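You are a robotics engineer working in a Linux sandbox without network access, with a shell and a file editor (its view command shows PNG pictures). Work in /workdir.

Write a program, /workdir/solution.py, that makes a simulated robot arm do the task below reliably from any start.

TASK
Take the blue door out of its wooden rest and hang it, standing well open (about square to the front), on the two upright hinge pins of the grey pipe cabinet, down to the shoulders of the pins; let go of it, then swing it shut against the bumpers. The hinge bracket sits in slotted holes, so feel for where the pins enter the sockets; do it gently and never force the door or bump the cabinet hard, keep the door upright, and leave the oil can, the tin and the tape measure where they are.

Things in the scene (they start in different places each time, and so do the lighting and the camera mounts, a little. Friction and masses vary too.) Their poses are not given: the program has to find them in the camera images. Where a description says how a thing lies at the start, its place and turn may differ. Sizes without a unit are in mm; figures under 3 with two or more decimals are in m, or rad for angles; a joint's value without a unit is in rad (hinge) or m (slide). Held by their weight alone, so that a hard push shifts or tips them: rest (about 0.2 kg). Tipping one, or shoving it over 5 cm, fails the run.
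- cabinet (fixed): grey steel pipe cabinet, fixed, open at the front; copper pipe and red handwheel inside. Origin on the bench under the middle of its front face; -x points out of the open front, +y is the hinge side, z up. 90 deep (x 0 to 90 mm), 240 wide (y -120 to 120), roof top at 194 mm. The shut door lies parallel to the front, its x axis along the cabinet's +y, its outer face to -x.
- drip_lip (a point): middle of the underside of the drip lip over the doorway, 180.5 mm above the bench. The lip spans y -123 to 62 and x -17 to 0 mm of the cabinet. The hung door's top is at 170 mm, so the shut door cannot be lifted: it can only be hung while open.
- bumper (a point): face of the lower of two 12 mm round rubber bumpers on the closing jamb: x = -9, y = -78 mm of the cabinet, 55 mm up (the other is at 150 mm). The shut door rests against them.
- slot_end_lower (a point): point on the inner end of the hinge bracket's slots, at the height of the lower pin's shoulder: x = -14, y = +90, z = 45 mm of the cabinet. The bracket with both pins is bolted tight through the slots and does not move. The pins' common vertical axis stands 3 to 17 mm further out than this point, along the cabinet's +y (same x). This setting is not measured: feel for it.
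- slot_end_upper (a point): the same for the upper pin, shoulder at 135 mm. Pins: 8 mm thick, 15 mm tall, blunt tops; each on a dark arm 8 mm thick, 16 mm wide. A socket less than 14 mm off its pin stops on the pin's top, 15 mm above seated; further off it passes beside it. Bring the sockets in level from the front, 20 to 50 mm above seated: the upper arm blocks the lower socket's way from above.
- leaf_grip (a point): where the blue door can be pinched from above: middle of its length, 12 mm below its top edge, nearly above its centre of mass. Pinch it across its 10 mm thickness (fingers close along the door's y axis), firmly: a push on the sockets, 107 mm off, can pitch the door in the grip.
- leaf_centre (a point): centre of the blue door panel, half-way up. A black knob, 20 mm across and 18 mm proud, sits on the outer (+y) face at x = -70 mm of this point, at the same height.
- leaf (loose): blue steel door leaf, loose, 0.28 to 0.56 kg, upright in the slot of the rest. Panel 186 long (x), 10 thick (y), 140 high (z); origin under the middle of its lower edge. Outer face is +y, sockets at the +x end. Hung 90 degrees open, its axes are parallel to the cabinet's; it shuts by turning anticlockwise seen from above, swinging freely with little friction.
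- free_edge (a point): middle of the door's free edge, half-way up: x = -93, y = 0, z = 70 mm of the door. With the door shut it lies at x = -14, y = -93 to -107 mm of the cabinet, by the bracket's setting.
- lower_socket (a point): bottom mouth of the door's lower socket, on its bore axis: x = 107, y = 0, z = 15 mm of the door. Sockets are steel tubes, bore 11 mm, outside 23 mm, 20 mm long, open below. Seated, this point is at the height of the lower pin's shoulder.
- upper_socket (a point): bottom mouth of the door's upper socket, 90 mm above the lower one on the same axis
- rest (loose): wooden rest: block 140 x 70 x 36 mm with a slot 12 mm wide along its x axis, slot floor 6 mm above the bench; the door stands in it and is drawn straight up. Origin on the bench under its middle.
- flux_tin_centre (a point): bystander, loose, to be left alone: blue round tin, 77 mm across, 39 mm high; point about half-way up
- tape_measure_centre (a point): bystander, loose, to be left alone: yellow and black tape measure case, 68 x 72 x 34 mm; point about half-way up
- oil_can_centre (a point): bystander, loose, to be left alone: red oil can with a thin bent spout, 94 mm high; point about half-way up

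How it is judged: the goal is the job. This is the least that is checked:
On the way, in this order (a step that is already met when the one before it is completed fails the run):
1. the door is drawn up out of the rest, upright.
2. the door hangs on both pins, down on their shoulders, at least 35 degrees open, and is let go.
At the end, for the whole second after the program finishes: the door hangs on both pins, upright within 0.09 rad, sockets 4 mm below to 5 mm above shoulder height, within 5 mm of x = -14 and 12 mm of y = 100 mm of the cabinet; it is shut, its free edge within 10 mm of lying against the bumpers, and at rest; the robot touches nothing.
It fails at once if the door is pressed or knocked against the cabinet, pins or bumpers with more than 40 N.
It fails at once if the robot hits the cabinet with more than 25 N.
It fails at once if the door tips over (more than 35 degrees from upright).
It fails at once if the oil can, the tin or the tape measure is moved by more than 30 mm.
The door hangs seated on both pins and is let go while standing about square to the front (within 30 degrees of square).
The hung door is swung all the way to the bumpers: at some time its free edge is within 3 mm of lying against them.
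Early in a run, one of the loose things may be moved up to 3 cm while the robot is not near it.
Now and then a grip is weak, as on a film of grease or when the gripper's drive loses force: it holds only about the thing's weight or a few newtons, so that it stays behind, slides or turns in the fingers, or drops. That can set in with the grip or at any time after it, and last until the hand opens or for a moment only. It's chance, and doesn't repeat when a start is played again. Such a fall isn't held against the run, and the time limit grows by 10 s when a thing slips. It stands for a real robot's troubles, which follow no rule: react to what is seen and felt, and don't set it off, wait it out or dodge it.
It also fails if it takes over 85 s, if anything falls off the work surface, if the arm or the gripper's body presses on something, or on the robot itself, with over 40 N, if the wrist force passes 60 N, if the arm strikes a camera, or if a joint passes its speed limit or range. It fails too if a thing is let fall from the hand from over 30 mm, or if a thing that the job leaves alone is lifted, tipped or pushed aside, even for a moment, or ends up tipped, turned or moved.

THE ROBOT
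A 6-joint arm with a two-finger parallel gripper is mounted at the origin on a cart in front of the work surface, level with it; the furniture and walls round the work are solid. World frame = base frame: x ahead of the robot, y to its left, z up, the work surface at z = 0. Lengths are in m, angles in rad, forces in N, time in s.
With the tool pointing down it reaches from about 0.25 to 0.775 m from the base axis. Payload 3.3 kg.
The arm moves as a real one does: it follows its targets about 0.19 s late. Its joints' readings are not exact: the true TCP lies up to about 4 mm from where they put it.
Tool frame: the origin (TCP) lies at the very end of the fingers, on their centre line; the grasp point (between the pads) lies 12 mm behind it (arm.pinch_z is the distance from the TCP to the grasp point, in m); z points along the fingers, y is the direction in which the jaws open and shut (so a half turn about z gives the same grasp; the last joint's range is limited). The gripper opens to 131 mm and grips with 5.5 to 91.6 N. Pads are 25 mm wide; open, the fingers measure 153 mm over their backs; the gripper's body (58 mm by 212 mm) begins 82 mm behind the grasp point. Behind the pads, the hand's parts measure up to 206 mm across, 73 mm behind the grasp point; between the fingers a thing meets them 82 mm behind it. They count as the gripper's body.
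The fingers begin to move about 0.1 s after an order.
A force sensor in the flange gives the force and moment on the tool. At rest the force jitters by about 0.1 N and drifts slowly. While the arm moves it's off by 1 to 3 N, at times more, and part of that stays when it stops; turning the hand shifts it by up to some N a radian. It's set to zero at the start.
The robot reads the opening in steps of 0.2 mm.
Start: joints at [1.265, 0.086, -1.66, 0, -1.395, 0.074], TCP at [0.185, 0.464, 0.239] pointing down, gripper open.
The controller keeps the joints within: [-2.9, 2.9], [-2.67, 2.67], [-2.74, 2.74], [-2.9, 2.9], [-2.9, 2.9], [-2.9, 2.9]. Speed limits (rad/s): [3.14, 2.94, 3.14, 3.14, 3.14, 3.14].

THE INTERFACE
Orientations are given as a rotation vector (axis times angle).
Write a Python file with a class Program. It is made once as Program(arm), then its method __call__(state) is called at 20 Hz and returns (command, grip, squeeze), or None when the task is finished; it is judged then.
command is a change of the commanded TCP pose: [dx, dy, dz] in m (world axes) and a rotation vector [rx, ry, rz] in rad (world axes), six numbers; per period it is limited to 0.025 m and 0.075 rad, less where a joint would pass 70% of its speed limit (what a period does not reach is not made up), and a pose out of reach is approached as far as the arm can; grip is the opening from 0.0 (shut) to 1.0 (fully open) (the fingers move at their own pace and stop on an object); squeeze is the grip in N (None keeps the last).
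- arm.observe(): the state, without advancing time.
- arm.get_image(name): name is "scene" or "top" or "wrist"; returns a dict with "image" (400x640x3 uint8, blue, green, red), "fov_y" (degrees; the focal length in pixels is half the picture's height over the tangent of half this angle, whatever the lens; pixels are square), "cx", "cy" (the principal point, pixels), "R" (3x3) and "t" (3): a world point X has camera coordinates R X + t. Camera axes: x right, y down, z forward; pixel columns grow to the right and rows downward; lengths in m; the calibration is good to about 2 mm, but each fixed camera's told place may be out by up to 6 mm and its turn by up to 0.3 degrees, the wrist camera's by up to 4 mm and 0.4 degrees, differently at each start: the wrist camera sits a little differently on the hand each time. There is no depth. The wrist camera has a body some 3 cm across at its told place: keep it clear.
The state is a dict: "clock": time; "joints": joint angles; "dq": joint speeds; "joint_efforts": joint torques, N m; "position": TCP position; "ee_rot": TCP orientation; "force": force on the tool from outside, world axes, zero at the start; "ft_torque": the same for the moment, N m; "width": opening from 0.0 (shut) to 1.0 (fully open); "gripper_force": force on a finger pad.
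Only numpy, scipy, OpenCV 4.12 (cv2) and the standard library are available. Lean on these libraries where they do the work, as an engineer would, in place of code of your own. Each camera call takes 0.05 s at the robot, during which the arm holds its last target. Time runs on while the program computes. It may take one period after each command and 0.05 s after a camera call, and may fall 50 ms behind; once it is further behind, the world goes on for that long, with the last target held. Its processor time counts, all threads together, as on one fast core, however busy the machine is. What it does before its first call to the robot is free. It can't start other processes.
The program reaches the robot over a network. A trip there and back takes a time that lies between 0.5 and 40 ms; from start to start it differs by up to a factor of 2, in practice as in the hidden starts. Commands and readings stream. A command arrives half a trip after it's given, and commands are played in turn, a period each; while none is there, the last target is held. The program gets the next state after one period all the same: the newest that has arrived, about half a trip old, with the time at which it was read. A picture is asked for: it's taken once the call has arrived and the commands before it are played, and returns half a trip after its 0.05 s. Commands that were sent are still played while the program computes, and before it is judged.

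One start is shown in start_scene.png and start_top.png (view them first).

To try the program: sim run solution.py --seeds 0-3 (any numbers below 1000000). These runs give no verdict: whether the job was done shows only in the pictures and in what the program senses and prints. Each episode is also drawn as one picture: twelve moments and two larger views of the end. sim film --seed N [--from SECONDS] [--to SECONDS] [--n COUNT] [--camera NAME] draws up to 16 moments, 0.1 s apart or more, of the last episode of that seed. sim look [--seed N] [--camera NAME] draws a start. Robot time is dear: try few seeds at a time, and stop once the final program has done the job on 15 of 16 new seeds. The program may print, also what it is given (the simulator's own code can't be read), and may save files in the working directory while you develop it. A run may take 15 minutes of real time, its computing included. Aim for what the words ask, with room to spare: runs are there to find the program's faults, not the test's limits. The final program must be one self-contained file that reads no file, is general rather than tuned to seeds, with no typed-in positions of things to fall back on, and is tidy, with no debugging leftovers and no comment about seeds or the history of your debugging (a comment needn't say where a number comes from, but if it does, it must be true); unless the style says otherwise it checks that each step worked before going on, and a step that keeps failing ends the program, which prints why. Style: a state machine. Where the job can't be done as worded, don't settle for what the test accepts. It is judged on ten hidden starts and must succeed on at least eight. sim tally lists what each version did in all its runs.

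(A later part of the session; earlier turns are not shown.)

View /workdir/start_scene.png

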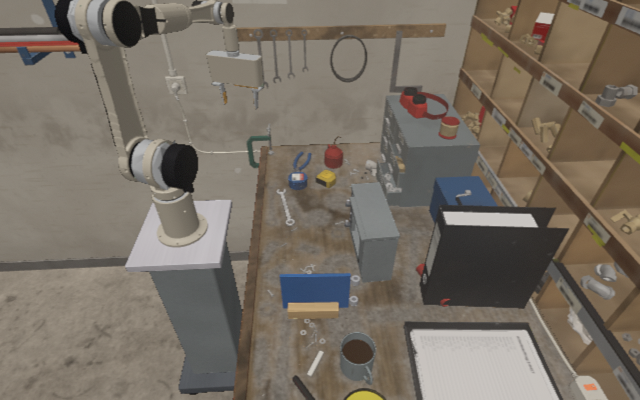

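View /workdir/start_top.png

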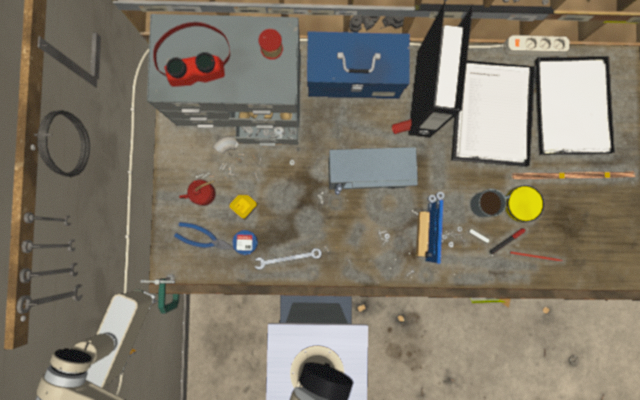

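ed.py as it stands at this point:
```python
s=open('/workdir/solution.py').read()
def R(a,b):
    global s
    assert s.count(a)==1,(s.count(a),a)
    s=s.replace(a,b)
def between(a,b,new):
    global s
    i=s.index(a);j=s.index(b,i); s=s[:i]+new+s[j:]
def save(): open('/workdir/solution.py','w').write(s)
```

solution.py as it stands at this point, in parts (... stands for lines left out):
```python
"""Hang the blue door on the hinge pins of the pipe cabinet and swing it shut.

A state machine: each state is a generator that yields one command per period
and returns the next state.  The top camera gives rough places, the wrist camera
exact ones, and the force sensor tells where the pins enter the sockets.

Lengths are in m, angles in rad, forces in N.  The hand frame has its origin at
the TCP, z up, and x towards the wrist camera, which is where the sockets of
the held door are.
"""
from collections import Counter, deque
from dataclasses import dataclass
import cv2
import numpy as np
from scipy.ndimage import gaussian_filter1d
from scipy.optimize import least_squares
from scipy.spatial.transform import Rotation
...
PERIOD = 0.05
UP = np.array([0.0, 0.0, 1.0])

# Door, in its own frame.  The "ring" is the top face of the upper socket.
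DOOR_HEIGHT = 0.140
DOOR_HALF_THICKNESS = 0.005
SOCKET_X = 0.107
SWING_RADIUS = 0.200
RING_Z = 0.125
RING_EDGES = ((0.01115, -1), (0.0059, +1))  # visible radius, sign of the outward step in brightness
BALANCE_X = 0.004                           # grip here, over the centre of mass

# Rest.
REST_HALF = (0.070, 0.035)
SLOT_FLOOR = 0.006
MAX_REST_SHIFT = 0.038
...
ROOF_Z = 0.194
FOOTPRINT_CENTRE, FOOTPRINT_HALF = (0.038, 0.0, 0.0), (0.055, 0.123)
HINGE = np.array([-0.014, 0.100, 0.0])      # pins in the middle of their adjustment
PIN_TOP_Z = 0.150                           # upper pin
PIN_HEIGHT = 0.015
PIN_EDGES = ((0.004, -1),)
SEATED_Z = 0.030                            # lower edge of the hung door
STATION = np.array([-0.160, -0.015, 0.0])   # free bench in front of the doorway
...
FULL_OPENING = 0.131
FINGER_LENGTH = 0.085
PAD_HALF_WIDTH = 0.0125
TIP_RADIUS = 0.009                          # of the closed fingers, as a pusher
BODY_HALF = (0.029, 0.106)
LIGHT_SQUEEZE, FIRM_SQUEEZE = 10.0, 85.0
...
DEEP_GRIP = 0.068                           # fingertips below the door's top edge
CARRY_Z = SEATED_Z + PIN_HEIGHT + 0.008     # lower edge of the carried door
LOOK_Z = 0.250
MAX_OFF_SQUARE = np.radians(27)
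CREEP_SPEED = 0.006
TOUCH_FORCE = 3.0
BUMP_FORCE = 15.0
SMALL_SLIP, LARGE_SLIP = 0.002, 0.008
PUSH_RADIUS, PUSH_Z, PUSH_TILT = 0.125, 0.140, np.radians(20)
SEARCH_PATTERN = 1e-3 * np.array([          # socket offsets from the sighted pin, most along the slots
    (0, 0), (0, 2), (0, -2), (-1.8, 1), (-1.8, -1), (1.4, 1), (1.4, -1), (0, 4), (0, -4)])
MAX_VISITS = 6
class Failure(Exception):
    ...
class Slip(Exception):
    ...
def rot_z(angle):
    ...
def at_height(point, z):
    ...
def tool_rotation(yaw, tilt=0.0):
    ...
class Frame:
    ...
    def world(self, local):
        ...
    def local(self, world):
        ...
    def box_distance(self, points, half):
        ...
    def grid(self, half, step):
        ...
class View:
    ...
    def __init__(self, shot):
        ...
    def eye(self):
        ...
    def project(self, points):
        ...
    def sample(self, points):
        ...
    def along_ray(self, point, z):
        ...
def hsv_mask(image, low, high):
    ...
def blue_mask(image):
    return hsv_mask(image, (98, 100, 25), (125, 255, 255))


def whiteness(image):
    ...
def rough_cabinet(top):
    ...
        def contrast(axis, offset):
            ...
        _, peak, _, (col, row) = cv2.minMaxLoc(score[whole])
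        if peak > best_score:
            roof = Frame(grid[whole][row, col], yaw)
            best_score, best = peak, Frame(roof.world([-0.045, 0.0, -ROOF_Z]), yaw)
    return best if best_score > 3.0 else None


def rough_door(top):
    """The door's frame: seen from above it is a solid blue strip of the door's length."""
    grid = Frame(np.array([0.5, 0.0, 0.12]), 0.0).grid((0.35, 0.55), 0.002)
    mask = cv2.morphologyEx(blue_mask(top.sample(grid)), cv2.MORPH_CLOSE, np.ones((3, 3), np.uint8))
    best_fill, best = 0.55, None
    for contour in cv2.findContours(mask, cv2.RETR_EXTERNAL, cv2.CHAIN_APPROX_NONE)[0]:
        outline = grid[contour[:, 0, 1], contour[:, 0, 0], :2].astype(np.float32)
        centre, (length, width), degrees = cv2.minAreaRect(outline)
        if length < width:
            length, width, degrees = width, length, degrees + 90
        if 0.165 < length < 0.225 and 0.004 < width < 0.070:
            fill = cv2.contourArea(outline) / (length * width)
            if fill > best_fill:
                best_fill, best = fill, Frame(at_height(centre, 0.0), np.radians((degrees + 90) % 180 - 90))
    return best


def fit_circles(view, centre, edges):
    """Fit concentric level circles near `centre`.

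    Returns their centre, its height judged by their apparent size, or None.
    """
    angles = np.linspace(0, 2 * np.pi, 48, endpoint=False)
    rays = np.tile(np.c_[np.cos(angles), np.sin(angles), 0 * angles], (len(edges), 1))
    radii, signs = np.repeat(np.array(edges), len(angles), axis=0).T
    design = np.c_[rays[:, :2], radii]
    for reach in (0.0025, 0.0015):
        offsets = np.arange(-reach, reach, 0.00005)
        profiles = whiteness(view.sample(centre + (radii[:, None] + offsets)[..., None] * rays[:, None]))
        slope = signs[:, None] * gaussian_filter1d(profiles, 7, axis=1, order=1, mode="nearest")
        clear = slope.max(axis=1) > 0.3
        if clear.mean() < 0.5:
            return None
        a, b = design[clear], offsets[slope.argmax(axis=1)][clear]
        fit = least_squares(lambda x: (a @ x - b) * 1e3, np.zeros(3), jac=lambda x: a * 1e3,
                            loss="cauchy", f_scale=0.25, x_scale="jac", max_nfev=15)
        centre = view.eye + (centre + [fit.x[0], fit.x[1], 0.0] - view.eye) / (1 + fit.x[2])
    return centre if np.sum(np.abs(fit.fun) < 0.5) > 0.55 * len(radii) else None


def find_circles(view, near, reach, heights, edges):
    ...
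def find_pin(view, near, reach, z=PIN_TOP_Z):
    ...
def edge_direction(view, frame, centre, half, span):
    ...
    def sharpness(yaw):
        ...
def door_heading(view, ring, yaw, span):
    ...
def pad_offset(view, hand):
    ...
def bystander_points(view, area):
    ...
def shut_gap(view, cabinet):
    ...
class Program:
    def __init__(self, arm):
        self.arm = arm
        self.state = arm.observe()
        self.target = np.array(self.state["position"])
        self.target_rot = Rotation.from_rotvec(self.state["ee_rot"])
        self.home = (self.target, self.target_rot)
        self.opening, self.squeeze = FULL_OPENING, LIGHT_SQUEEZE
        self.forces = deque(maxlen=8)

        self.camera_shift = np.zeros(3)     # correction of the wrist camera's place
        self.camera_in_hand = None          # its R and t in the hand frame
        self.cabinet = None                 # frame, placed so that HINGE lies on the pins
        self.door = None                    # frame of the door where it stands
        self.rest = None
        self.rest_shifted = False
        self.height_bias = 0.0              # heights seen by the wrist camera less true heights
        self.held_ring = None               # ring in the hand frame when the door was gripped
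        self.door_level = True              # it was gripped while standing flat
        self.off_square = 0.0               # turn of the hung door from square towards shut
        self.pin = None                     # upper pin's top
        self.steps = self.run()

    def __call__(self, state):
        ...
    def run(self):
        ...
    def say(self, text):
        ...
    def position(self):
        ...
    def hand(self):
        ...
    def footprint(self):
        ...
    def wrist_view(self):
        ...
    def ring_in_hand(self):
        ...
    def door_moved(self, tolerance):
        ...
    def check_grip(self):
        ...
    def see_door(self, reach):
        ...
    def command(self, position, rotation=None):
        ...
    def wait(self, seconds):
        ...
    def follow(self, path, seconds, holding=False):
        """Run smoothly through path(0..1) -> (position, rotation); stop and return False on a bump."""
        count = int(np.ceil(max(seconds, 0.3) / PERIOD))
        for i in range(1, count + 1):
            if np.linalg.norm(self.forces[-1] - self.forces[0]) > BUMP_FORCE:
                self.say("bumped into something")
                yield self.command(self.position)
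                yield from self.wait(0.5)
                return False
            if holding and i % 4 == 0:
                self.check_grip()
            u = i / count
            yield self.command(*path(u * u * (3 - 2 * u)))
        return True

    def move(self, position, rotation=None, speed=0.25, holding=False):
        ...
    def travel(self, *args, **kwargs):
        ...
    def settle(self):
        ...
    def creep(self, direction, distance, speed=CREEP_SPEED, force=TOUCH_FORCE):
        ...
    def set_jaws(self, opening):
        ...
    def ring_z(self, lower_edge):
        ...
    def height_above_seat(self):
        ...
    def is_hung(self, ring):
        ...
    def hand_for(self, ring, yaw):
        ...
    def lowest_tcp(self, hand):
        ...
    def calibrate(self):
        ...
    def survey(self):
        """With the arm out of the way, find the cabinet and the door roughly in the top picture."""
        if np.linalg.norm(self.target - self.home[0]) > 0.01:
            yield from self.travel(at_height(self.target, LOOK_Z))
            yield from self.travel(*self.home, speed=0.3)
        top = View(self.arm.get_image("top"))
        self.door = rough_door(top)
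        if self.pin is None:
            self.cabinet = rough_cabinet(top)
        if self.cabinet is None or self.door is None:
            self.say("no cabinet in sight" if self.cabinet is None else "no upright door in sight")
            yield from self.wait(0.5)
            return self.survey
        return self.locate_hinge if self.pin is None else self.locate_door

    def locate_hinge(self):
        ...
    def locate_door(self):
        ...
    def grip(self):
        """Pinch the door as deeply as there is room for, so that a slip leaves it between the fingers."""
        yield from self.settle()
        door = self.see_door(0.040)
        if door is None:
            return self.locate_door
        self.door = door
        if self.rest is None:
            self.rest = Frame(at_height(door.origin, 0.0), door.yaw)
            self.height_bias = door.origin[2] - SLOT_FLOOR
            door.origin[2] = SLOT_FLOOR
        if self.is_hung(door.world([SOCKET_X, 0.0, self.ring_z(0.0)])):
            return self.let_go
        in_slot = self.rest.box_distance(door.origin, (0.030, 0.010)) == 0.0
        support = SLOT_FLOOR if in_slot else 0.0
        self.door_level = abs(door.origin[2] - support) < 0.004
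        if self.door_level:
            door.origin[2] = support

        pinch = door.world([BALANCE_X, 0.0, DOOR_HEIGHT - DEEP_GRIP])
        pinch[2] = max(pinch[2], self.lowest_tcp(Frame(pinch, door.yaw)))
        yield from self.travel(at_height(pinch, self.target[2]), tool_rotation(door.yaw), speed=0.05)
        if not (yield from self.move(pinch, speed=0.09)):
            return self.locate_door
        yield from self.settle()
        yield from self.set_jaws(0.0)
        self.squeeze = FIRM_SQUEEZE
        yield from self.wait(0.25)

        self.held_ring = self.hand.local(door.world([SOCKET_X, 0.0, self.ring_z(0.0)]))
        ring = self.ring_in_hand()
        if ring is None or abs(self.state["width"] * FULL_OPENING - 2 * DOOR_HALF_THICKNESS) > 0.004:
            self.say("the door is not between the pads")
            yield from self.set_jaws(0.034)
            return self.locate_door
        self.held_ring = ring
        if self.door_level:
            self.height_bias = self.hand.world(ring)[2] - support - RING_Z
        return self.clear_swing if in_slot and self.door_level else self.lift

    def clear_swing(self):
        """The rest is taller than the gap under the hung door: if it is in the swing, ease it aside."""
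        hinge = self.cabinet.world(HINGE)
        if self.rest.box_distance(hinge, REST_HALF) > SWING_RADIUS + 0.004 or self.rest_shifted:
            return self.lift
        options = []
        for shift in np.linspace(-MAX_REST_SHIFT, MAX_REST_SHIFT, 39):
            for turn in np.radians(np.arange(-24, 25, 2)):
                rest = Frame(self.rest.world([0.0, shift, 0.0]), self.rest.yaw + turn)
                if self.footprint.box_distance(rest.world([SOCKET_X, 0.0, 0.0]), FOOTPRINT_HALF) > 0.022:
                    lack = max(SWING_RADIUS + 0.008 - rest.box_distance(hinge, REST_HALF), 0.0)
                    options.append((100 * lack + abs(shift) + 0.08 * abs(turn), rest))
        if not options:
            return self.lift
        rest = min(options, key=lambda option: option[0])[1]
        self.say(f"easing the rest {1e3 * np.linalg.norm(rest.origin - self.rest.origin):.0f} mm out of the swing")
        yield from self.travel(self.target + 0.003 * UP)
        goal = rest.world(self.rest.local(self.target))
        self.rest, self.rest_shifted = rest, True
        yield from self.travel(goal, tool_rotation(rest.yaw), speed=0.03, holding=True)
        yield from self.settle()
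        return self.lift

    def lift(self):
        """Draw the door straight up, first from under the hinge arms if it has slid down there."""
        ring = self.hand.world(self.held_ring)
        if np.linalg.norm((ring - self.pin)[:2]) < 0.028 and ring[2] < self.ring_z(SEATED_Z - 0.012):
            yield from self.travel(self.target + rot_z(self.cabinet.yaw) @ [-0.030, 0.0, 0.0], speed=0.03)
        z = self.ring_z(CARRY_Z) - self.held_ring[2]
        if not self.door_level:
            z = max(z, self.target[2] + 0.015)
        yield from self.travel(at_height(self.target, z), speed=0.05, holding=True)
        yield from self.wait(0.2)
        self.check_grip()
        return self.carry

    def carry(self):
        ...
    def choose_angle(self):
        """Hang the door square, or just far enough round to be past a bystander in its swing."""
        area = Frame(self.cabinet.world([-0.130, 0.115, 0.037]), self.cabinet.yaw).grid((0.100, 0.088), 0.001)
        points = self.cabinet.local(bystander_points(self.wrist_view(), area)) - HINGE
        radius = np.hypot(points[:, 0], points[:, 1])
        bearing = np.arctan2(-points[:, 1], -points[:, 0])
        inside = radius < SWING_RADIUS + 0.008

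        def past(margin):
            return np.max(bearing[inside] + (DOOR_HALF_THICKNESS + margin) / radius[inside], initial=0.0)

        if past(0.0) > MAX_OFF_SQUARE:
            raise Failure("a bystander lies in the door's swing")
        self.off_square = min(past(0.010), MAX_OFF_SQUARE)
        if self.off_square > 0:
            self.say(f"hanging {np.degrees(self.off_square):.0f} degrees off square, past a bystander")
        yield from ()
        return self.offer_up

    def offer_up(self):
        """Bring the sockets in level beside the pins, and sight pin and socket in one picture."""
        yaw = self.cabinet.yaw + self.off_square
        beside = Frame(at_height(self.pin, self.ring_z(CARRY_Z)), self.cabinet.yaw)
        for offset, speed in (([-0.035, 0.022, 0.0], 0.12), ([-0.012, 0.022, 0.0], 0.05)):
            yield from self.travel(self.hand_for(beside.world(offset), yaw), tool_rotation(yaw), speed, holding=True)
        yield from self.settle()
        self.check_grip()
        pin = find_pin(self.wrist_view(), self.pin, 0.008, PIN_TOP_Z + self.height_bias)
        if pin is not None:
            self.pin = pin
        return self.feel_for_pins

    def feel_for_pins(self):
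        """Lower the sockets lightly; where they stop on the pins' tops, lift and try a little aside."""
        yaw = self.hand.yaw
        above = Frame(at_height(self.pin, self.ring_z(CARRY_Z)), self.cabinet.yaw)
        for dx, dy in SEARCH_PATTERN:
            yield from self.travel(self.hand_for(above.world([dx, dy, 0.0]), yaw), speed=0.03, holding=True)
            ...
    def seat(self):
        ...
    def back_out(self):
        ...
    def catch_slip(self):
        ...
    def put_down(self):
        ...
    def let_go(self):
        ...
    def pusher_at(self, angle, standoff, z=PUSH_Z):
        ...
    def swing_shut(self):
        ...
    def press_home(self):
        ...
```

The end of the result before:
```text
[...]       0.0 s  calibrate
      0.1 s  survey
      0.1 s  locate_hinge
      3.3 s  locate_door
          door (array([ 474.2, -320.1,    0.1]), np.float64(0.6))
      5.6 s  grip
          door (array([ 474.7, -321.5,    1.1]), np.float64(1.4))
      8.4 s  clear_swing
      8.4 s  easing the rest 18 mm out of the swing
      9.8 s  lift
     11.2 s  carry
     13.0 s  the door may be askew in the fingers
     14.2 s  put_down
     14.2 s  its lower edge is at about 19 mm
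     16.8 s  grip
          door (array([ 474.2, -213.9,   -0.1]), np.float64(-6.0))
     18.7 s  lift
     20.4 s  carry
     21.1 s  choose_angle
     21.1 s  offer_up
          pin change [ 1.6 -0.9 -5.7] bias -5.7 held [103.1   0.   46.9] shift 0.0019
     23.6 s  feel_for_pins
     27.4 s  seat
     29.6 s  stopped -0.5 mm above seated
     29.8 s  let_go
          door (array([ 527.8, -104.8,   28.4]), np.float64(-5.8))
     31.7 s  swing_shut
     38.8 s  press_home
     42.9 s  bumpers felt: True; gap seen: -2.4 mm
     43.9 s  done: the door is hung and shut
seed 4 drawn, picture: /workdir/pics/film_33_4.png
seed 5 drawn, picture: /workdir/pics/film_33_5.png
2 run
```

```bash
cd /workdir; cat > t4.py <<'E'
import solution as S,rd,numpy as np,cv2
np.set_printoptions(precision=2,suppress=True)
sh,L,I=rd.load('1628')
a=[x for x in sh if x[0]=='locate_door'][0]
im=a[2]['image']
sh,L,I=rd.load('1629')
c=[x for x in sh if x[0]=='carry']
for x in sh:
    if x[0] in('grip','clear_swing','lift','carry') and x[3]['clock']<14 and x[3]['clock']>8:
        v=S.View(x[2]);v.R,v.t=I['cih'];r=S.fit_circles(v,np.array([.1035,0,.047]),S.RING_EDGES);print(x[0],round(x[3]['clock'],1),r if r is None else r*1e3,x[3]['force'],x[3]['ft_torque'])
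z=lambda i:cv2.resize(i[0:200,180:420],None,fx=3,fy=3,interpolation=cv2.INTER_CUBIC)
cv2.imwrite('pics/b.png',np.hstack([z(im),z(c[-1][2]['image'])]))
E
python3 t4.py
```

View /workdir/pics/b.png

View /workdir/pics/film_35_0.png

View /workdir/pics/film_33_5.png

```text
grip 8.4 [103.77   0.27  46.79] [ 3.29 -1.02  2.21] [-0.07 -0.18 -0.1 ]
clear_swing 8.9 [103.77   0.28  46.8 ] [ 4.55 -0.99  1.8 ] [-0.05 -0.47 -0.09]
clear_swing 9.2 [103.76   0.26  46.83] [ 3.9  -0.06 -2.37] [ 0.13 -0.22 -0.11]
clear_swing 9.4 [103.74   0.26  46.97] [ 3.41 -0.15 -3.07] [ 0.11 -0.21 -0.1 ]
lift 10.0 [103.77   0.12  44.46] [ 4.21 -0.51 -3.38] [ 0.05 -0.27 -0.11]
lift 10.2 [103.79   0.15  44.45] [ 3.67 -1.38 -4.95] [-0.07 -0.26 -0.1 ]
lift 10.5 [103.77   0.13  44.5 ] [ 3.58  0.35 -4.03] [ 0.03 -0.25 -0.1 ]
lift 10.8 [103.78   0.15  44.44] [ 3.88 -0.86 -3.48] [-0.08 -0.19 -0.08]
lift 11.2 [103.78   0.15  44.45] [ 4.07 -1.18 -4.07] [-0.08 -0.25 -0.09]
carry 11.4 [103.78   0.14  44.43] [ 4.67 -0.77 -5.12] [-0.06 -0.32 -0.12]
carry 11.7 [103.81   0.15  44.38] [ 4.14 -0.98 -2.76] [ 0.02 -0.26 -0.08]
carry 12.0 [103.8    0.14  44.34] [ 3.08 -2.61 -2.35] [-0.18 -0.18 -0.1 ]
carry 12.2 [103.76   0.11  44.47] [ 5.6  -2.37 -1.49] [-0.15 -0.29 -0.13]
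carry 12.5 [103.73   0.12  44.49] [ 4.85 -0.19 -3.4 ] [-0.01 -0.22 -0.11]
carry 13.0 [103.71   0.11  44.52] [ 3.82 -1.91 -3.14] [-0.1  -0.24 -0.11]
carry 13.0 [103.73   0.12  44.44] [ 3.82 -1.91 -3.14] [-0.1  -0.24 -0.11]
carry 13.0 [103.71   0.1   44.53] [ 3.82 -1.91 -3.14] [-0.1  -0.24 -0.11]
```

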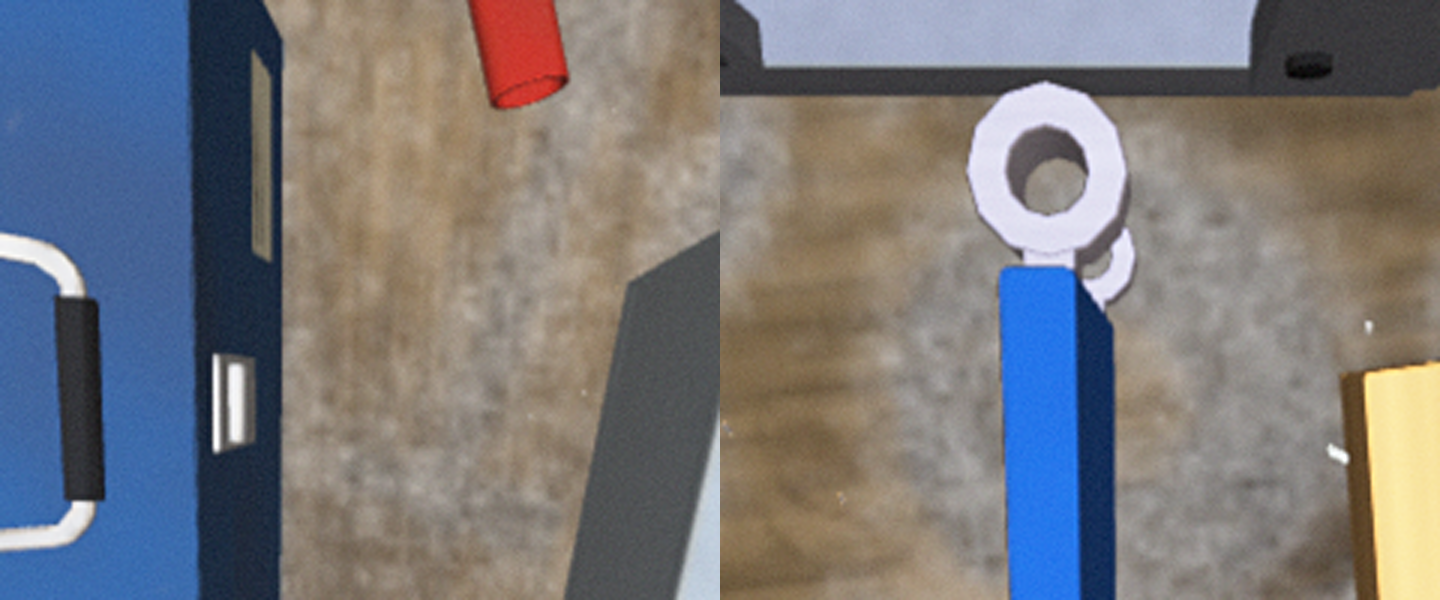

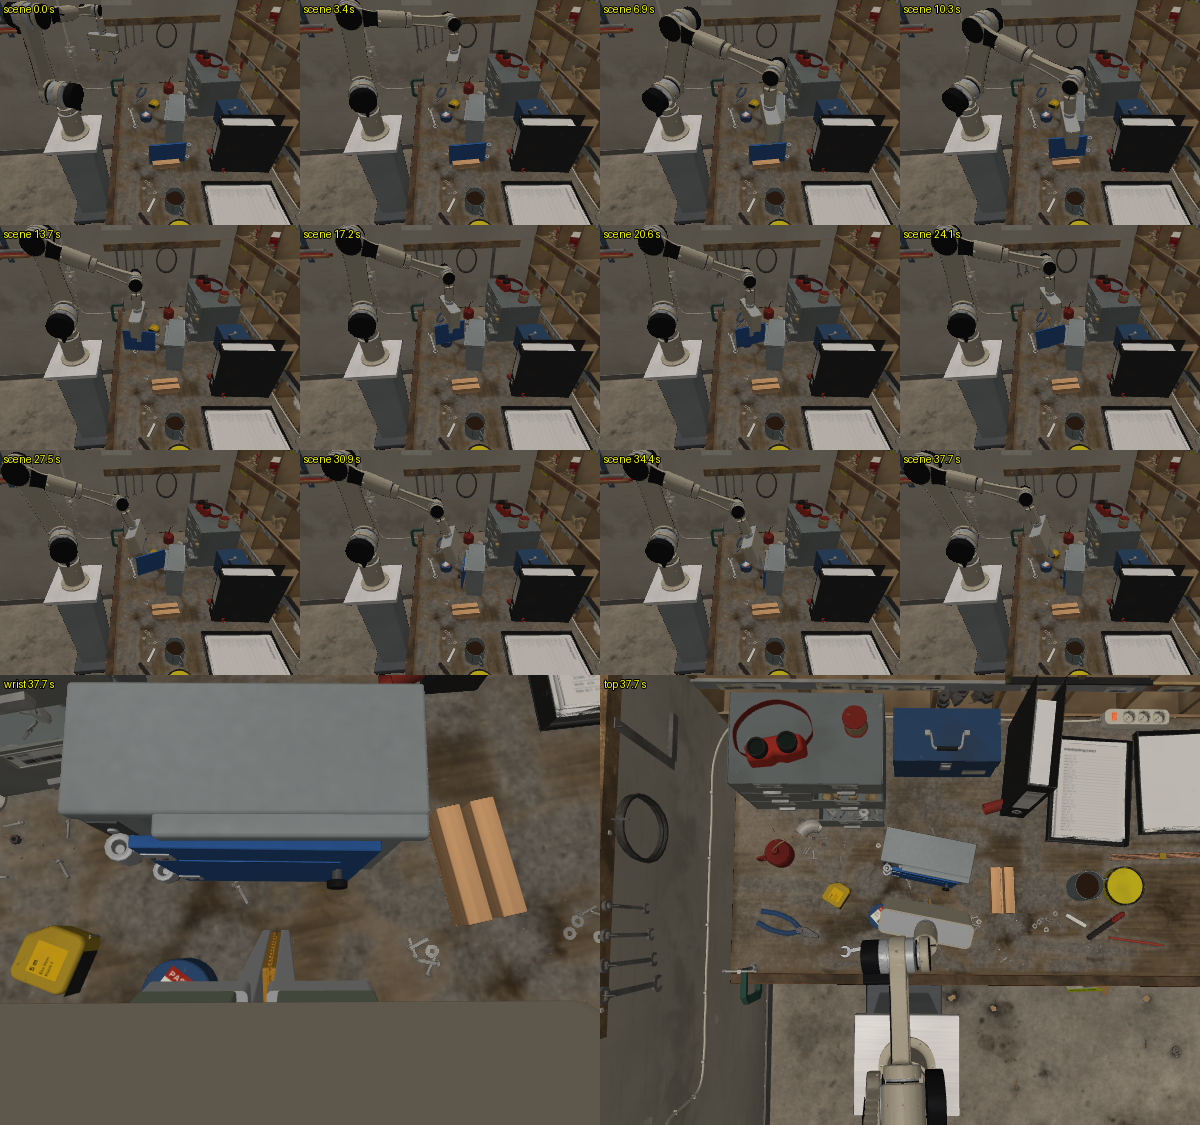

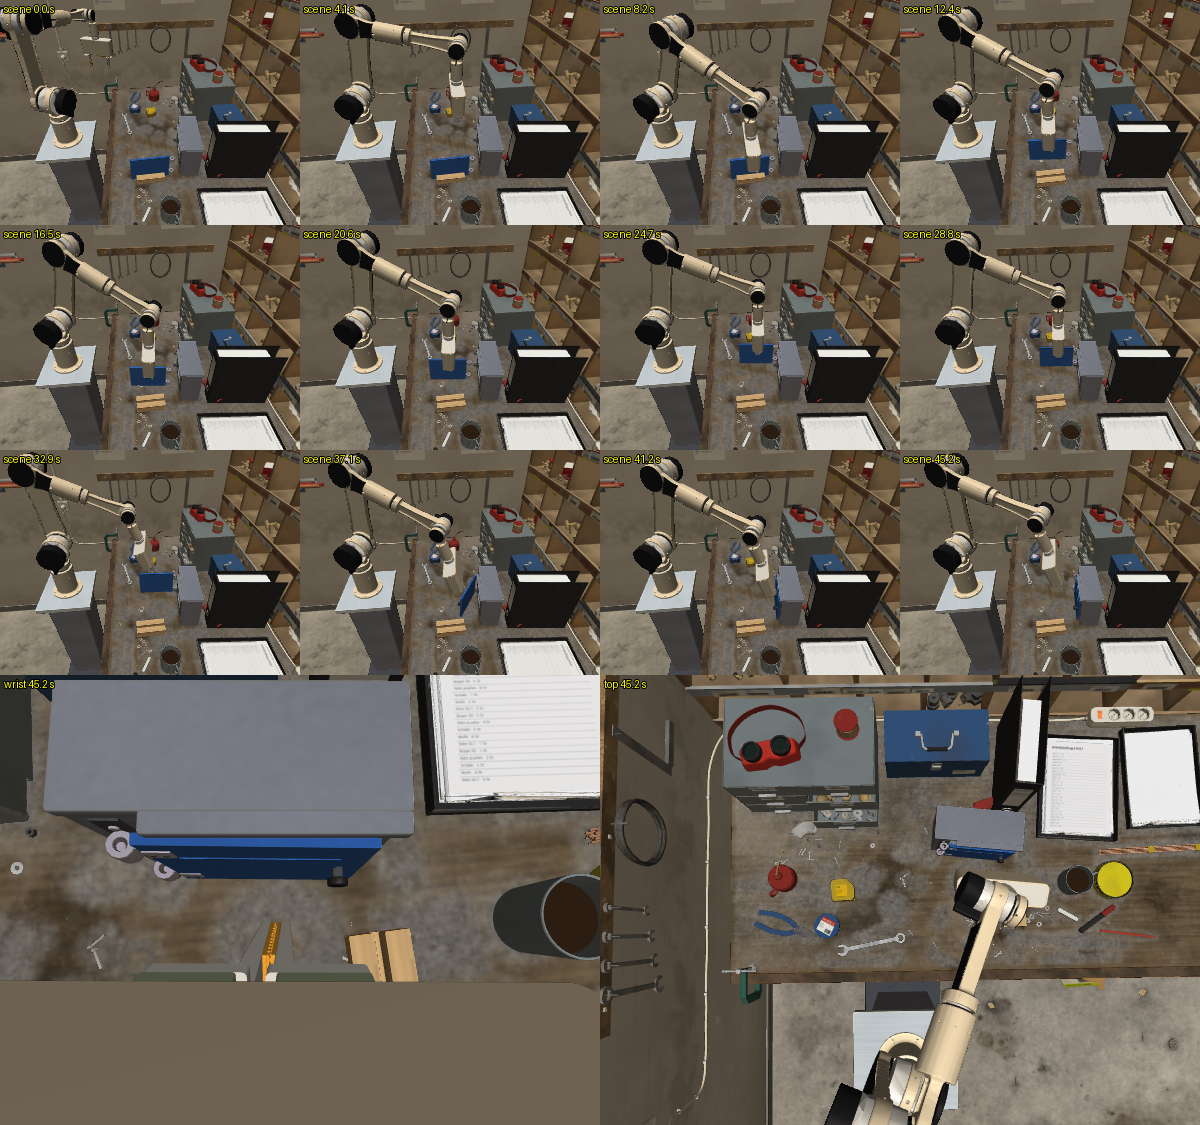

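```bash
cd /workdir; python3 - <<'E'
from ed import *
between("def rough_door","def fit_circles",'''def rough_door(top, scene):
    """The door's frame: a blue strip of its length from above, and an upright blue panel from the side."""
    grid = Frame(np.array([0.5, 0.0, 0.12]), 0.0).grid((0.35, 0.55), 0.002)
    mask = cv2.morphologyEx(blue_mask(top.sample(grid)), cv2.MORPH_CLOSE, np.ones((3, 3), np.uint8))
    panel = np.stack(np.meshgrid(np.linspace(-0.07, 0.07, 15), [0.0], np.linspace(0.06, 0.12, 7)), axis=-1)[0]
    best_share, best = 0.6, None
    for contour in cv2.findContours(mask, cv2.RETR_EXTERNAL, cv2.CHAIN_APPROX_NONE)[0]:
        cols, rows = contour[:, 0].T
        if min(rows.min(), cols.min()) == 0 or rows.max() == mask.shape[0] - 1 or cols.max() == mask.shape[1] - 1:
            continue
        centre, (length, width), degrees = cv2.minAreaRect(grid[rows, cols, :2].astype(np.float32))
        if length < width:
            length, width, degrees = width, length, degrees + 90
        if 0.160 < length < 0.225 and width < 0.070:
            door = Frame(at_height(centre, 0.0), np.radians((degrees + 90) % 180 - 90))
            share = np.mean(blue_mask(scene.sample(door.world(panel))) > 0)
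            if share > best_share:
                best_share, best = share, door
    return best


''')
R("rough_door(top)\n        if","rough_door(top, View(self.arm.get_image(\"scene\")))\n        if")
R("find the cabinet and the door roughly in the top picture","find the cabinet and the door roughly with the fixed cameras")
R("The top camera gives rough places","The fixed cameras give rough places")
save()
E
cat > t5.py <<'E'
import solution as S,rd,numpy as np,cv2,glob,pickle
np.set_printoptions(precision=2,suppress=True)
for f in sorted(glob.glob('data/p_*')):
    d=pickle.load(open(f,'rb'));top,sc=S.View(d['top']),S.View(d['scene'])
    o=S.rough_door(top,sc); 
    h=cv2.cvtColor(sc.sample(o.world(np.array([[[0,0,.09],[.03,0,.1]]]))),cv2.COLOR_BGR2HSV)[0,0];h2=cv2.cvtColor(top.sample(o.world(np.array([[[0,0,.1],[.03,0,.1]]]))),cv2.COLOR_BGR2HSV)[0,0]
    R=S.Rotation.from_rotvec(d['st']['ee_rot']).as_matrix()
    print(o.origin,round(np.degrees(o.yaw)),h,h2,round(1e3*S.pad_offset(S.View(d['wrist']),S.Frame(d['st']['position'],np.arctan2(R[1,0],R[0,0]))),1))
E
cat > t6.py <<'E'
import solution as S,rd,numpy as np,cv2,glob,sys
np.set_printoptions(precision=2,suppress=True)
ims=[]
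for k in range(-int(sys.argv[1]),0):
    sh,L,I=rd.load(k)
    x=[x for x in sh if x[0] in('seat','feel_for_pins')]
    if not x: continue
    v=S.View(x[-1][2]);v.R,v.t=I['cih'];r=S.fit_circles(v,I['held'],S.RING_EDGES)
    if r is None: print('none');continue
    p=S.fit_circles(v,r-[0,0,.005],S.PIN_EDGES)
    print(k,np.degrees(I['cab'][1]).round(1),(r-I['held'])*1e3,None if p is None else (v.along_ray(p,r[2]-.005)-r)*1e3)
    ims.append(v.sample(S.Frame(r-[0,0,.005],np.pi).grid((.014,.014),.0001)))
ims+=[0*ims[0]]*(-len(ims)%6)
cv2.imwrite('pics/b.png',np.vstack([np.hstack(ims[i:i+6]) for i in range(0,len(ims),6)]))
E
python3 t5.py; python3 t6.py 6
```

View /workdir/pics/b.png

```text
[ 0.46 -0.35  0.  ] -13 [108 159  96] [108 167  98] 0.5
[ 0.51 -0.32  0.  ] -3 [109 162  99] [106 169 113] 1.5
[ 0.53 -0.23  0.  ] 4 [107 157 120] [106 151  86] -1.9
[ 0.54 -0.28  0.  ] 1 [110 121 110] [106 168 117] 1.9
[ 0.47 -0.32  0.  ] 0 [108 157 104] [108 166  80] 1.9
[ 0.44 -0.37  0.  ] -2 [111 114  83] [113  97  84] 1.9
[ 0.49 -0.22  0.  ] -10 [109 129  99] [105 174  91] 0.8
[ 0.41 -0.26  0.  ] 6 [110 133 102] [107 172  83] -0.2
[ 0.47 -0.39  0.  ] -18 [108 132 126] [108 154 101] -1.9
[ 0.46 -0.27  0.  ] -2 [109 164 106] [107 175 115] 2.5
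[ 0.49 -0.35  0.  ] -16 [109 104  81] [105 184  65] -0.5
[ 0.49 -0.3   0.  ] -15 [107 165  99] [106 188 102] 2.6
[ 0.49 -0.28  0.  ] 9 [107 166  86] [106 174  94] -0.2
[ 0.4  -0.33  0.  ] 6 [109 166  95] [110 110  81] 2.9
[ 0.39 -0.36  0.  ] 0 [109 125 114] [106 160  75] 1.5
[ 0.48 -0.35  0.  ] 16 [108 167 101] [110 112  82] -3.6
[ 0.47 -0.38  0.  ] 3 [109 166 103] [106 167  78] 0.1
[ 0.54 -0.21  0.  ] -6 [112 108  92] [108 156  80] 0.8
[ 0.51 -0.26  0.  ] -9 [107 155 102] [107 104  76] -0.2
[ 0.56 -0.25  0.  ] -1 [107 168 102] [107 158  79] -1.6
[ 0.48 -0.34  0.  ] 8 [107 162 132] [112  84 106] 0.8
[ 0.38 -0.3   0.  ] 11 [110 104  88] [106 169  80] 1.5
[ 0.43 -0.28  0.  ] 18 [108 166 117] [105 159  88] 1.2
[ 0.5  -0.24  0.  ] 15 [109 126  93] [106 174 145] 0.8
-6 4.2 [-0.33 -0.12  0.98] [-0.17  0.3  -5.  ]
-5 -7.2 [-0.3  -0.12  0.81] [-0.1   0.43 -5.  ]
-4 -11.2 [-0.25 -0.03  0.65] [ 0.2   0.58 -5.  ]
-3 -6.2 [-0.18 -0.04  0.63] [-0.11  0.65 -5.  ]
-2 10.6 [-0.18 -0.1   1.41] [-0.29  0.55 -5.  ]
```

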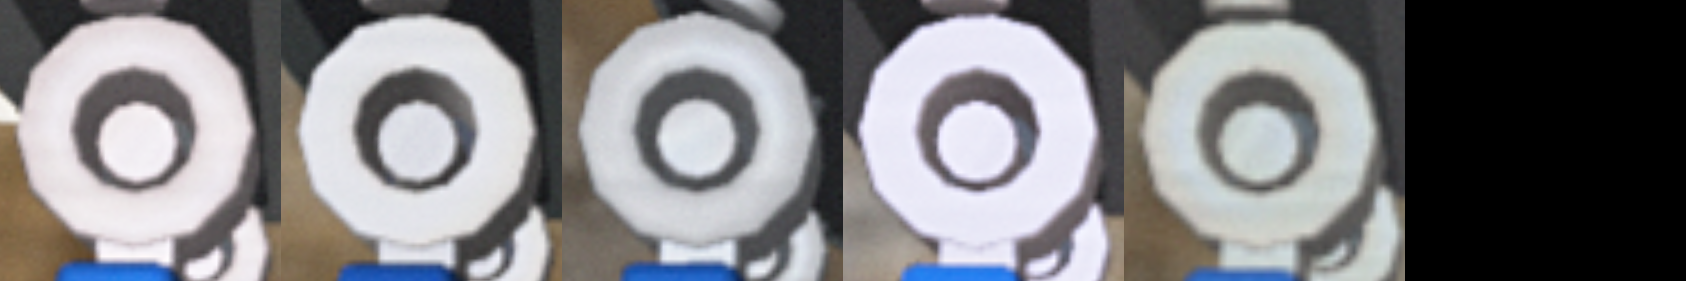

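```bash
cd /workdir; cat > t7.py <<'E'
import solution as S,rd,numpy as np,cv2,glob,pickle
np.set_printoptions(precision=2,suppress=True,linewidth=200)
sh,L,I=rd.load('1540')
x=[x for x in sh if x[0]=='locate_door'][0][2]['image'].astype('f4')
x=[x for x in sh if x[0]=='press_home'][0][2]['image'].astype('f4')
g=np.abs(np.diff(cv2.blur(x,(21,1)),axis=0)).sum(2)
print([ (c,round(float((np.arange(280,298)*g[280:298,c]**3).sum()/(g[280:298,c]**3).sum()),1)) for c in range(10,560,45)])
# long edge: roof front edge
for k in range(-7,0):
  sh,L,I=rd.load(k)
  for ph in('press_home','let_go'):
    x=[x for x in sh if x[0]==ph]
    if x:
        h=cv2.cvtColor(x[-1][2]['image'],cv2.COLOR_BGR2HSV); m=cv2.inRange(h,(98,70,15),(125,255,255))>0
        print(k,ph,np.percentile(h[m],[2,10,50,90],axis=0).T.ravel())
for f in sorted(glob.glob('data/p_*')):
    d=pickle.load(open(f,'rb'));top,sc=S.View(d['top']),S.View(d['scene'])
    o=S.rough_door(top,sc); c=S.rough_cabinet(top)
    P=np.stack(np.meshgrid(np.linspace(-0.07, 0.07, 15), [0.0], np.linspace(0.06, 0.12, 7)), axis=-1)[0]
    h=cv2.cvtColor(sc.sample(o.world(P)),cv2.COLOR_BGR2HSV).reshape(-1,3)
    r=cv2.cvtColor(top.sample(S.Frame(c.world([.045,0,.194]),c.yaw).grid((.03,.1),.005)),cv2.COLOR_BGR2HSV).reshape(-1,3)
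    print(np.percentile(h[:,1],[5,50]),np.median(r,0))
E
python3 t7.py
```

```text
[(10, 287.8), (55, 287.8), (100, 287.9), (145, 287.3), (190, 288.6), (235, 289.1), (280, 286.7), (325, 288.8), (370, 288.2), (415, 288.0), (460, 289.0), (505, 289.0), (550, 289.5)]
-6 press_home [106. 107. 108. 110. 112. 186. 203. 212.  80.  85.  91. 214.]
-6 let_go [106. 107. 107. 110.  93. 141. 182. 211.  50.  61. 146. 229.]
-5 press_home [106. 107. 109. 111. 107. 176. 205. 219.  52.  56.  63. 190.]
-5 let_go [106. 108. 109. 111. 101. 169. 209. 219.  43.  49. 179. 190.]
-4 press_home [106.   107.   108.   110.   117.76 184.   208.   221.    60.    75.    81.   178.  ]
-4 let_go [106. 107. 108. 110.  85. 155. 190. 216.  51.  67. 122. 189.]
-3 press_home [106. 107. 109. 110. 138. 185. 212. 226.  58.  61.  68. 208.]
-3 let_go [106.   107.   107.   110.   111.08 166.   212.   218.    53.    83.   238.   243.  ]
-2 press_home [106. 107. 108. 111. 103. 138. 173. 198.  53.  68.  79. 195.]
-2 let_go [106.   106.   108.   110.    89.12 130.6  171.   195.    62.    87.   142.   205.  ]
[157. 159.] [108.  10. 177.]
[158. 161.] [ 92.  22. 169.]
[153. 155.] [ 99.  24. 155.]
[118. 121.] [ 77.   9. 181.]
[157. 161.] [111.  34. 151.]
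[114. 117.] [104.  26. 155.]
[125. 128.] [103.  27. 166.]
[130. 133.] [ 99.  18. 150.]
[125. 130.] [ 83.  16. 158.]
[161. 164.] [ 94.  26. 165.]
[103.2 107. ] [108.  33. 152.]
[162. 166.] [109.  30. 158.]
[161. 166.] [113.  13. 160.]
[167. 171.] [ 98.  23. 162.]
[117.2 122. ] [ 90.  17. 170.]
[160. 163.] [ 98.  33. 145.]
[163. 166.] [107.  22. 157.]
[105. 108.] [ 81.  14. 172.]
[152. 155.] [101.  40. 170.]
[162. 165.] [ 96.  26. 155.]
[158. 161.] [107.  12. 150.]
[101. 104.] [ 98.  37. 170.]
[162. 165.] [108.  20. 155.]
[119. 121.] [ 30.   7. 152.]
```

```bash
cd /workdir; python3 - <<'E'
from ed import *
R("(98, 100, 25), (125, 255, 255)","(100, 70, 25), (122, 255, 255)")
R("((0.01115, -1), (0.0059, +1))","((0.01095, -1), (0.0058, +1))")
R("        self.rest = None\n        self.rest_shifted = False\n","        self.rest_start = None              # where the rest stood at first\n        self.door_in_rest = True\n")
R("""        if self.rest is None:
            self.rest = Frame(at_height(door.origin, 0.0), door.yaw)
""","""        if self.rest_start is None:
            self.rest_start = at_height(door.origin, SLOT_FLOOR)
""")
R("""        in_slot = self.rest.box_distance(door.origin, (0.030, 0.010)) == 0.0
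        support = SLOT_FLOOR if in_slot else 0.0""","""        support = SLOT_FLOOR if self.door_in_rest else 0.0""")
R("if in_slot and self.door_level","if self.door_in_rest and self.door_level")
between("    def clear_swing","    def lift(",'''    def clear_swing(self):
        """The rest is taller than the gap under the hung door: if it is in the swing, ease it aside.

        The rest is centred on the door, and is slid by the door standing in its slot.
        """
        hinge = self.cabinet.world(HINGE)
        if self.door.box_distance(hinge, REST_HALF) > SWING_RADIUS + 0.004:
            return self.lift
        best_cost, best = np.inf, self.door
        for shift in np.linspace(-MAX_REST_SHIFT, MAX_REST_SHIFT, 39):
            for turn in np.radians(np.arange(-24, 25, 2)):
                rest = Frame(self.door.world([0.0, shift, 0.0]), self.door.yaw + turn)
                lack = max(SWING_RADIUS + 0.008 - rest.box_distance(hinge, REST_HALF), 0.0)
                cost = 100 * lack + abs(shift) + 0.08 * abs(turn)
                if (cost < best_cost and np.linalg.norm(rest.origin - self.rest_start) <= MAX_REST_SHIFT
                        and self.footprint.box_distance(rest.world([SOCKET_X, 0.0, 0.0]), FOOTPRINT_HALF) > 0.022):
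                    best_cost, best = cost, rest
        self.say(f"easing the rest {1e3 * np.linalg.norm(best.origin - self.door.origin):.0f} mm aside, "
                 f"to {1e3 * (best.box_distance(hinge, REST_HALF) - SWING_RADIUS):.0f} mm outside the swing")
        yield from self.travel(self.target + 0.003 * UP)
        yield from self.travel(best.world(self.door.local(self.target)), tool_rotation(best.yaw),
                               speed=0.025, holding=True)
        yield from self.settle()
        return self.lift

''')
R("""        self.check_grip()
        return self.carry
""","""        self.check_grip()
        self.door_in_rest = False
        return self.carry
""")
R("min(past(0.010)","min(past(0.008)")
save()
E
cat > inj.sh <<'E'
#!/bin/bash
# inj.sh name seed cfg
sed "s|^cfg=.*|cfg=$3|" dev.py > dev_$1.py
sim run dev_$1.py --seeds $2 > out_$1.txt 2>&1
E
chmod +x inj.sh
./inj.sh a 4 '{"v":1,"pinerr":[0,2.6,0]}' &
./inj.sh b 6 '{"v":1,"fault":{"phase":"carry","after":1.5,"dur":99,"open":10.3}}' &
./inj.sh c 7 '{"v":1,"fault":{"phase":"feel_for_pins","after":0.4,"dur":99,"open":10.3}}' &
./inj.sh d 0 '{"v":1,"fault":{"phase":"carry","after":0.5,"dur":99,"open":10.3}}' &
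wait; tail -n 100 out_[a-d].txt
```

```text
==> out_a.txt <==
seed 4: ran (43.33 s, 0.26 s of it while the program computed)
  peaks (forces smoothed over 0.04 s; joint_speed as a share of its limit): {'wrist_N': 7.11, 'joint_speed': 0.31}
  printed:
    /workdir/data/r_1799223104.49_1830.pkl
      0.0 s  calibrate
      0.1 s  survey
      0.1 s  locate_hinge
      3.0 s  locate_door
          door (array([ 490.7, -227.1,    1.2]), np.float64(-9.5))
      5.6 s  grip
          door (array([ 491.3, -227.7,    1.6]), np.float64(-9.3))
      8.5 s  clear_swing
      8.5 s  lift
     10.1 s  carry
     12.5 s  choose_angle
     12.5 s  offer_up
          pin change [ 1.3 -0.5 -4.8] bias -4.8 held [103.8   0.4  47.6] shift 0.0008
     15.1 s  feel_for_pins
     18.4 s  stopped on the pins' tops, 14.2 mm above seated
     21.5 s  stopped on the pins' tops, 14.5 mm above seated
     25.2 s  seat
     27.3 s  stopped -0.5 mm above seated
     27.5 s  let_go
          door (array([539.8,  79.9,  30.3]), np.float64(-6.0))
     29.5 s  swing_shut
     36.6 s  press_home
     41.0 s  bumpers felt: True; gap seen: -0.8 mm
     42.0 s  done: the door is hung and shut
seed 4 drawn, picture: /workdir/pics/film_39_4.png
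1 run

==> out_b.txt <==
seed 6: ran (53.75 s, 0.24 s of it while the program computed)
  peaks (forces smoothed over 0.04 s; joint_speed as a share of its limit): {'wrist_N': 14.04, 'joint_speed': 0.31}
  printed:
    /workdir/data/r_1799223104.67_1824.pkl
      0.0 s  calibrate
      0.1 s  survey
      0.1 s  locate_hinge
      2.8 s  locate_door
          door (array([ 439.8, -363.2,    6.8]), np.float64(-2.1))
      5.8 s  grip
          door (array([ 440.1, -364. ,    8.4]), np.float64(-1.9))
      8.7 s  clear_swing
      8.7 s  lift
     10.2 s  carry
          INJECT 11.8
     12.2 s  catch_slip
     12.8 s  put_down
     12.8 s  its lower edge is at about -4 mm
     13.3 s  grip
          door (array([460.6, -87.2,  -5.2]), np.float64(-1.5))
     15.7 s  lift
     17.4 s  carry
     18.3 s  the door may be askew in the fingers
     18.3 s  put_down
     18.3 s  its lower edge is at about 54 mm
     24.6 s  grip
          door (array([463. , -51.5,  -0.1]), np.float64(-1.2))
     26.6 s  lift
     28.2 s  carry
     28.9 s  choose_angle
     28.9 s  offer_up
          pin change [ 1.2 -0.5  0.8] bias 0.8 held [103.1   0.   53.6] shift 0.0019
     31.5 s  feel_for_pins
     35.3 s  seat
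     37.5 s  stopped -0.6 mm above seated
     37.7 s  let_go
          door (array([507.9,  62.5,  31.1]), np.float64(-1.4))
     39.6 s  swing_shut
     46.8 s  press_home
     51.4 s  bumpers felt: True; gap seen: 0.8 mm
     52.5 s  done: the door is hung and shut
seed 6 drawn, picture: /workdir/pics/film_38_6.png
1 run

==> out_c.txt <==
seed 7: ran (21.12 s, 0.21 s of it while the program computed)
  peaks (forces smoothed over 0.04 s; joint_speed as a share of its limit): {'wrist_N': 24.42, 'joint_speed': 0.3}
  printed:
    /workdir/data/r_1799223104.64_1820.pkl
      0.0 s  calibrate
      0.1 s  survey
      0.1 s  locate_hinge
      2.8 s  locate_door
          door (array([ 409.5, -261.7,    6.2]), np.float64(6.9))
      5.5 s  grip
          door (array([ 410.5, -262.4,    4.8]), np.float64(7.3))
      8.5 s  clear_swing
      8.5 s  lift
     10.0 s  carry
     12.2 s  choose_angle
     12.2 s  offer_up
          pin change [ 1.5 -0.  -1.5] bias -1.5 held [103.9   0.8  50.9] shift -0.0002
     14.7 s  feel_for_pins
          INJECT 15.15
     15.5 s  catch_slip
          ring 15.9 None
     15.9 s  put_down
          ring 15.9 None
     15.9 s  its lower edge is at about 53 mm
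     16.7 s  grip
          door (array([521.2,  76.6,  -1.3]), np.float64(0.0))
     19.0 s  lift
     19.3 s  bumped into something
     19.8 s  giving up: the way is blocked
seed 7 drawn, picture: /workdir/pics/film_37_7.png
1 run

==> out_d.txt <==
seed 0: stopped at 14.47 s: the arm or the gripper's body pressed on something with over 40 N (gripper body/arm wrist3 on leaf_c0) (14.47 s, 0.25 s of it while the program computed)
  peaks (forces smoothed over 0.04 s; joint_speed as a share of its limit): {'wrist_N': 49.65, 'joint_speed': 0.35}
  printed:
    /workdir/data/r_1799223104.64_1822.pkl
      0.0 s  calibrate
      0.1 s  survey
      0.1 s  locate_hinge
      3.0 s  locate_door
          door (array([ 534.2, -283.1,    9. ]), np.float64(1.5))
      5.8 s  grip
          door (array([ 534.7, -284.2,    8.9]), np.float64(1.7))
      8.7 s  clear_swing
      8.7 s  lift
     10.2 s  carry
          INJECT 10.7417
     11.1 s  catch_slip
     11.8 s  put_down
     11.8 s  its lower edge is at about 54 mm
     12.7 s  grip
          door (array([ 392.8, -263.9,  -46.9]), np.float64(0.3))
     14.4 s  bumped into something
seed 0 drawn, picture: /workdir/pics/film_36_0.png
1 run
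```

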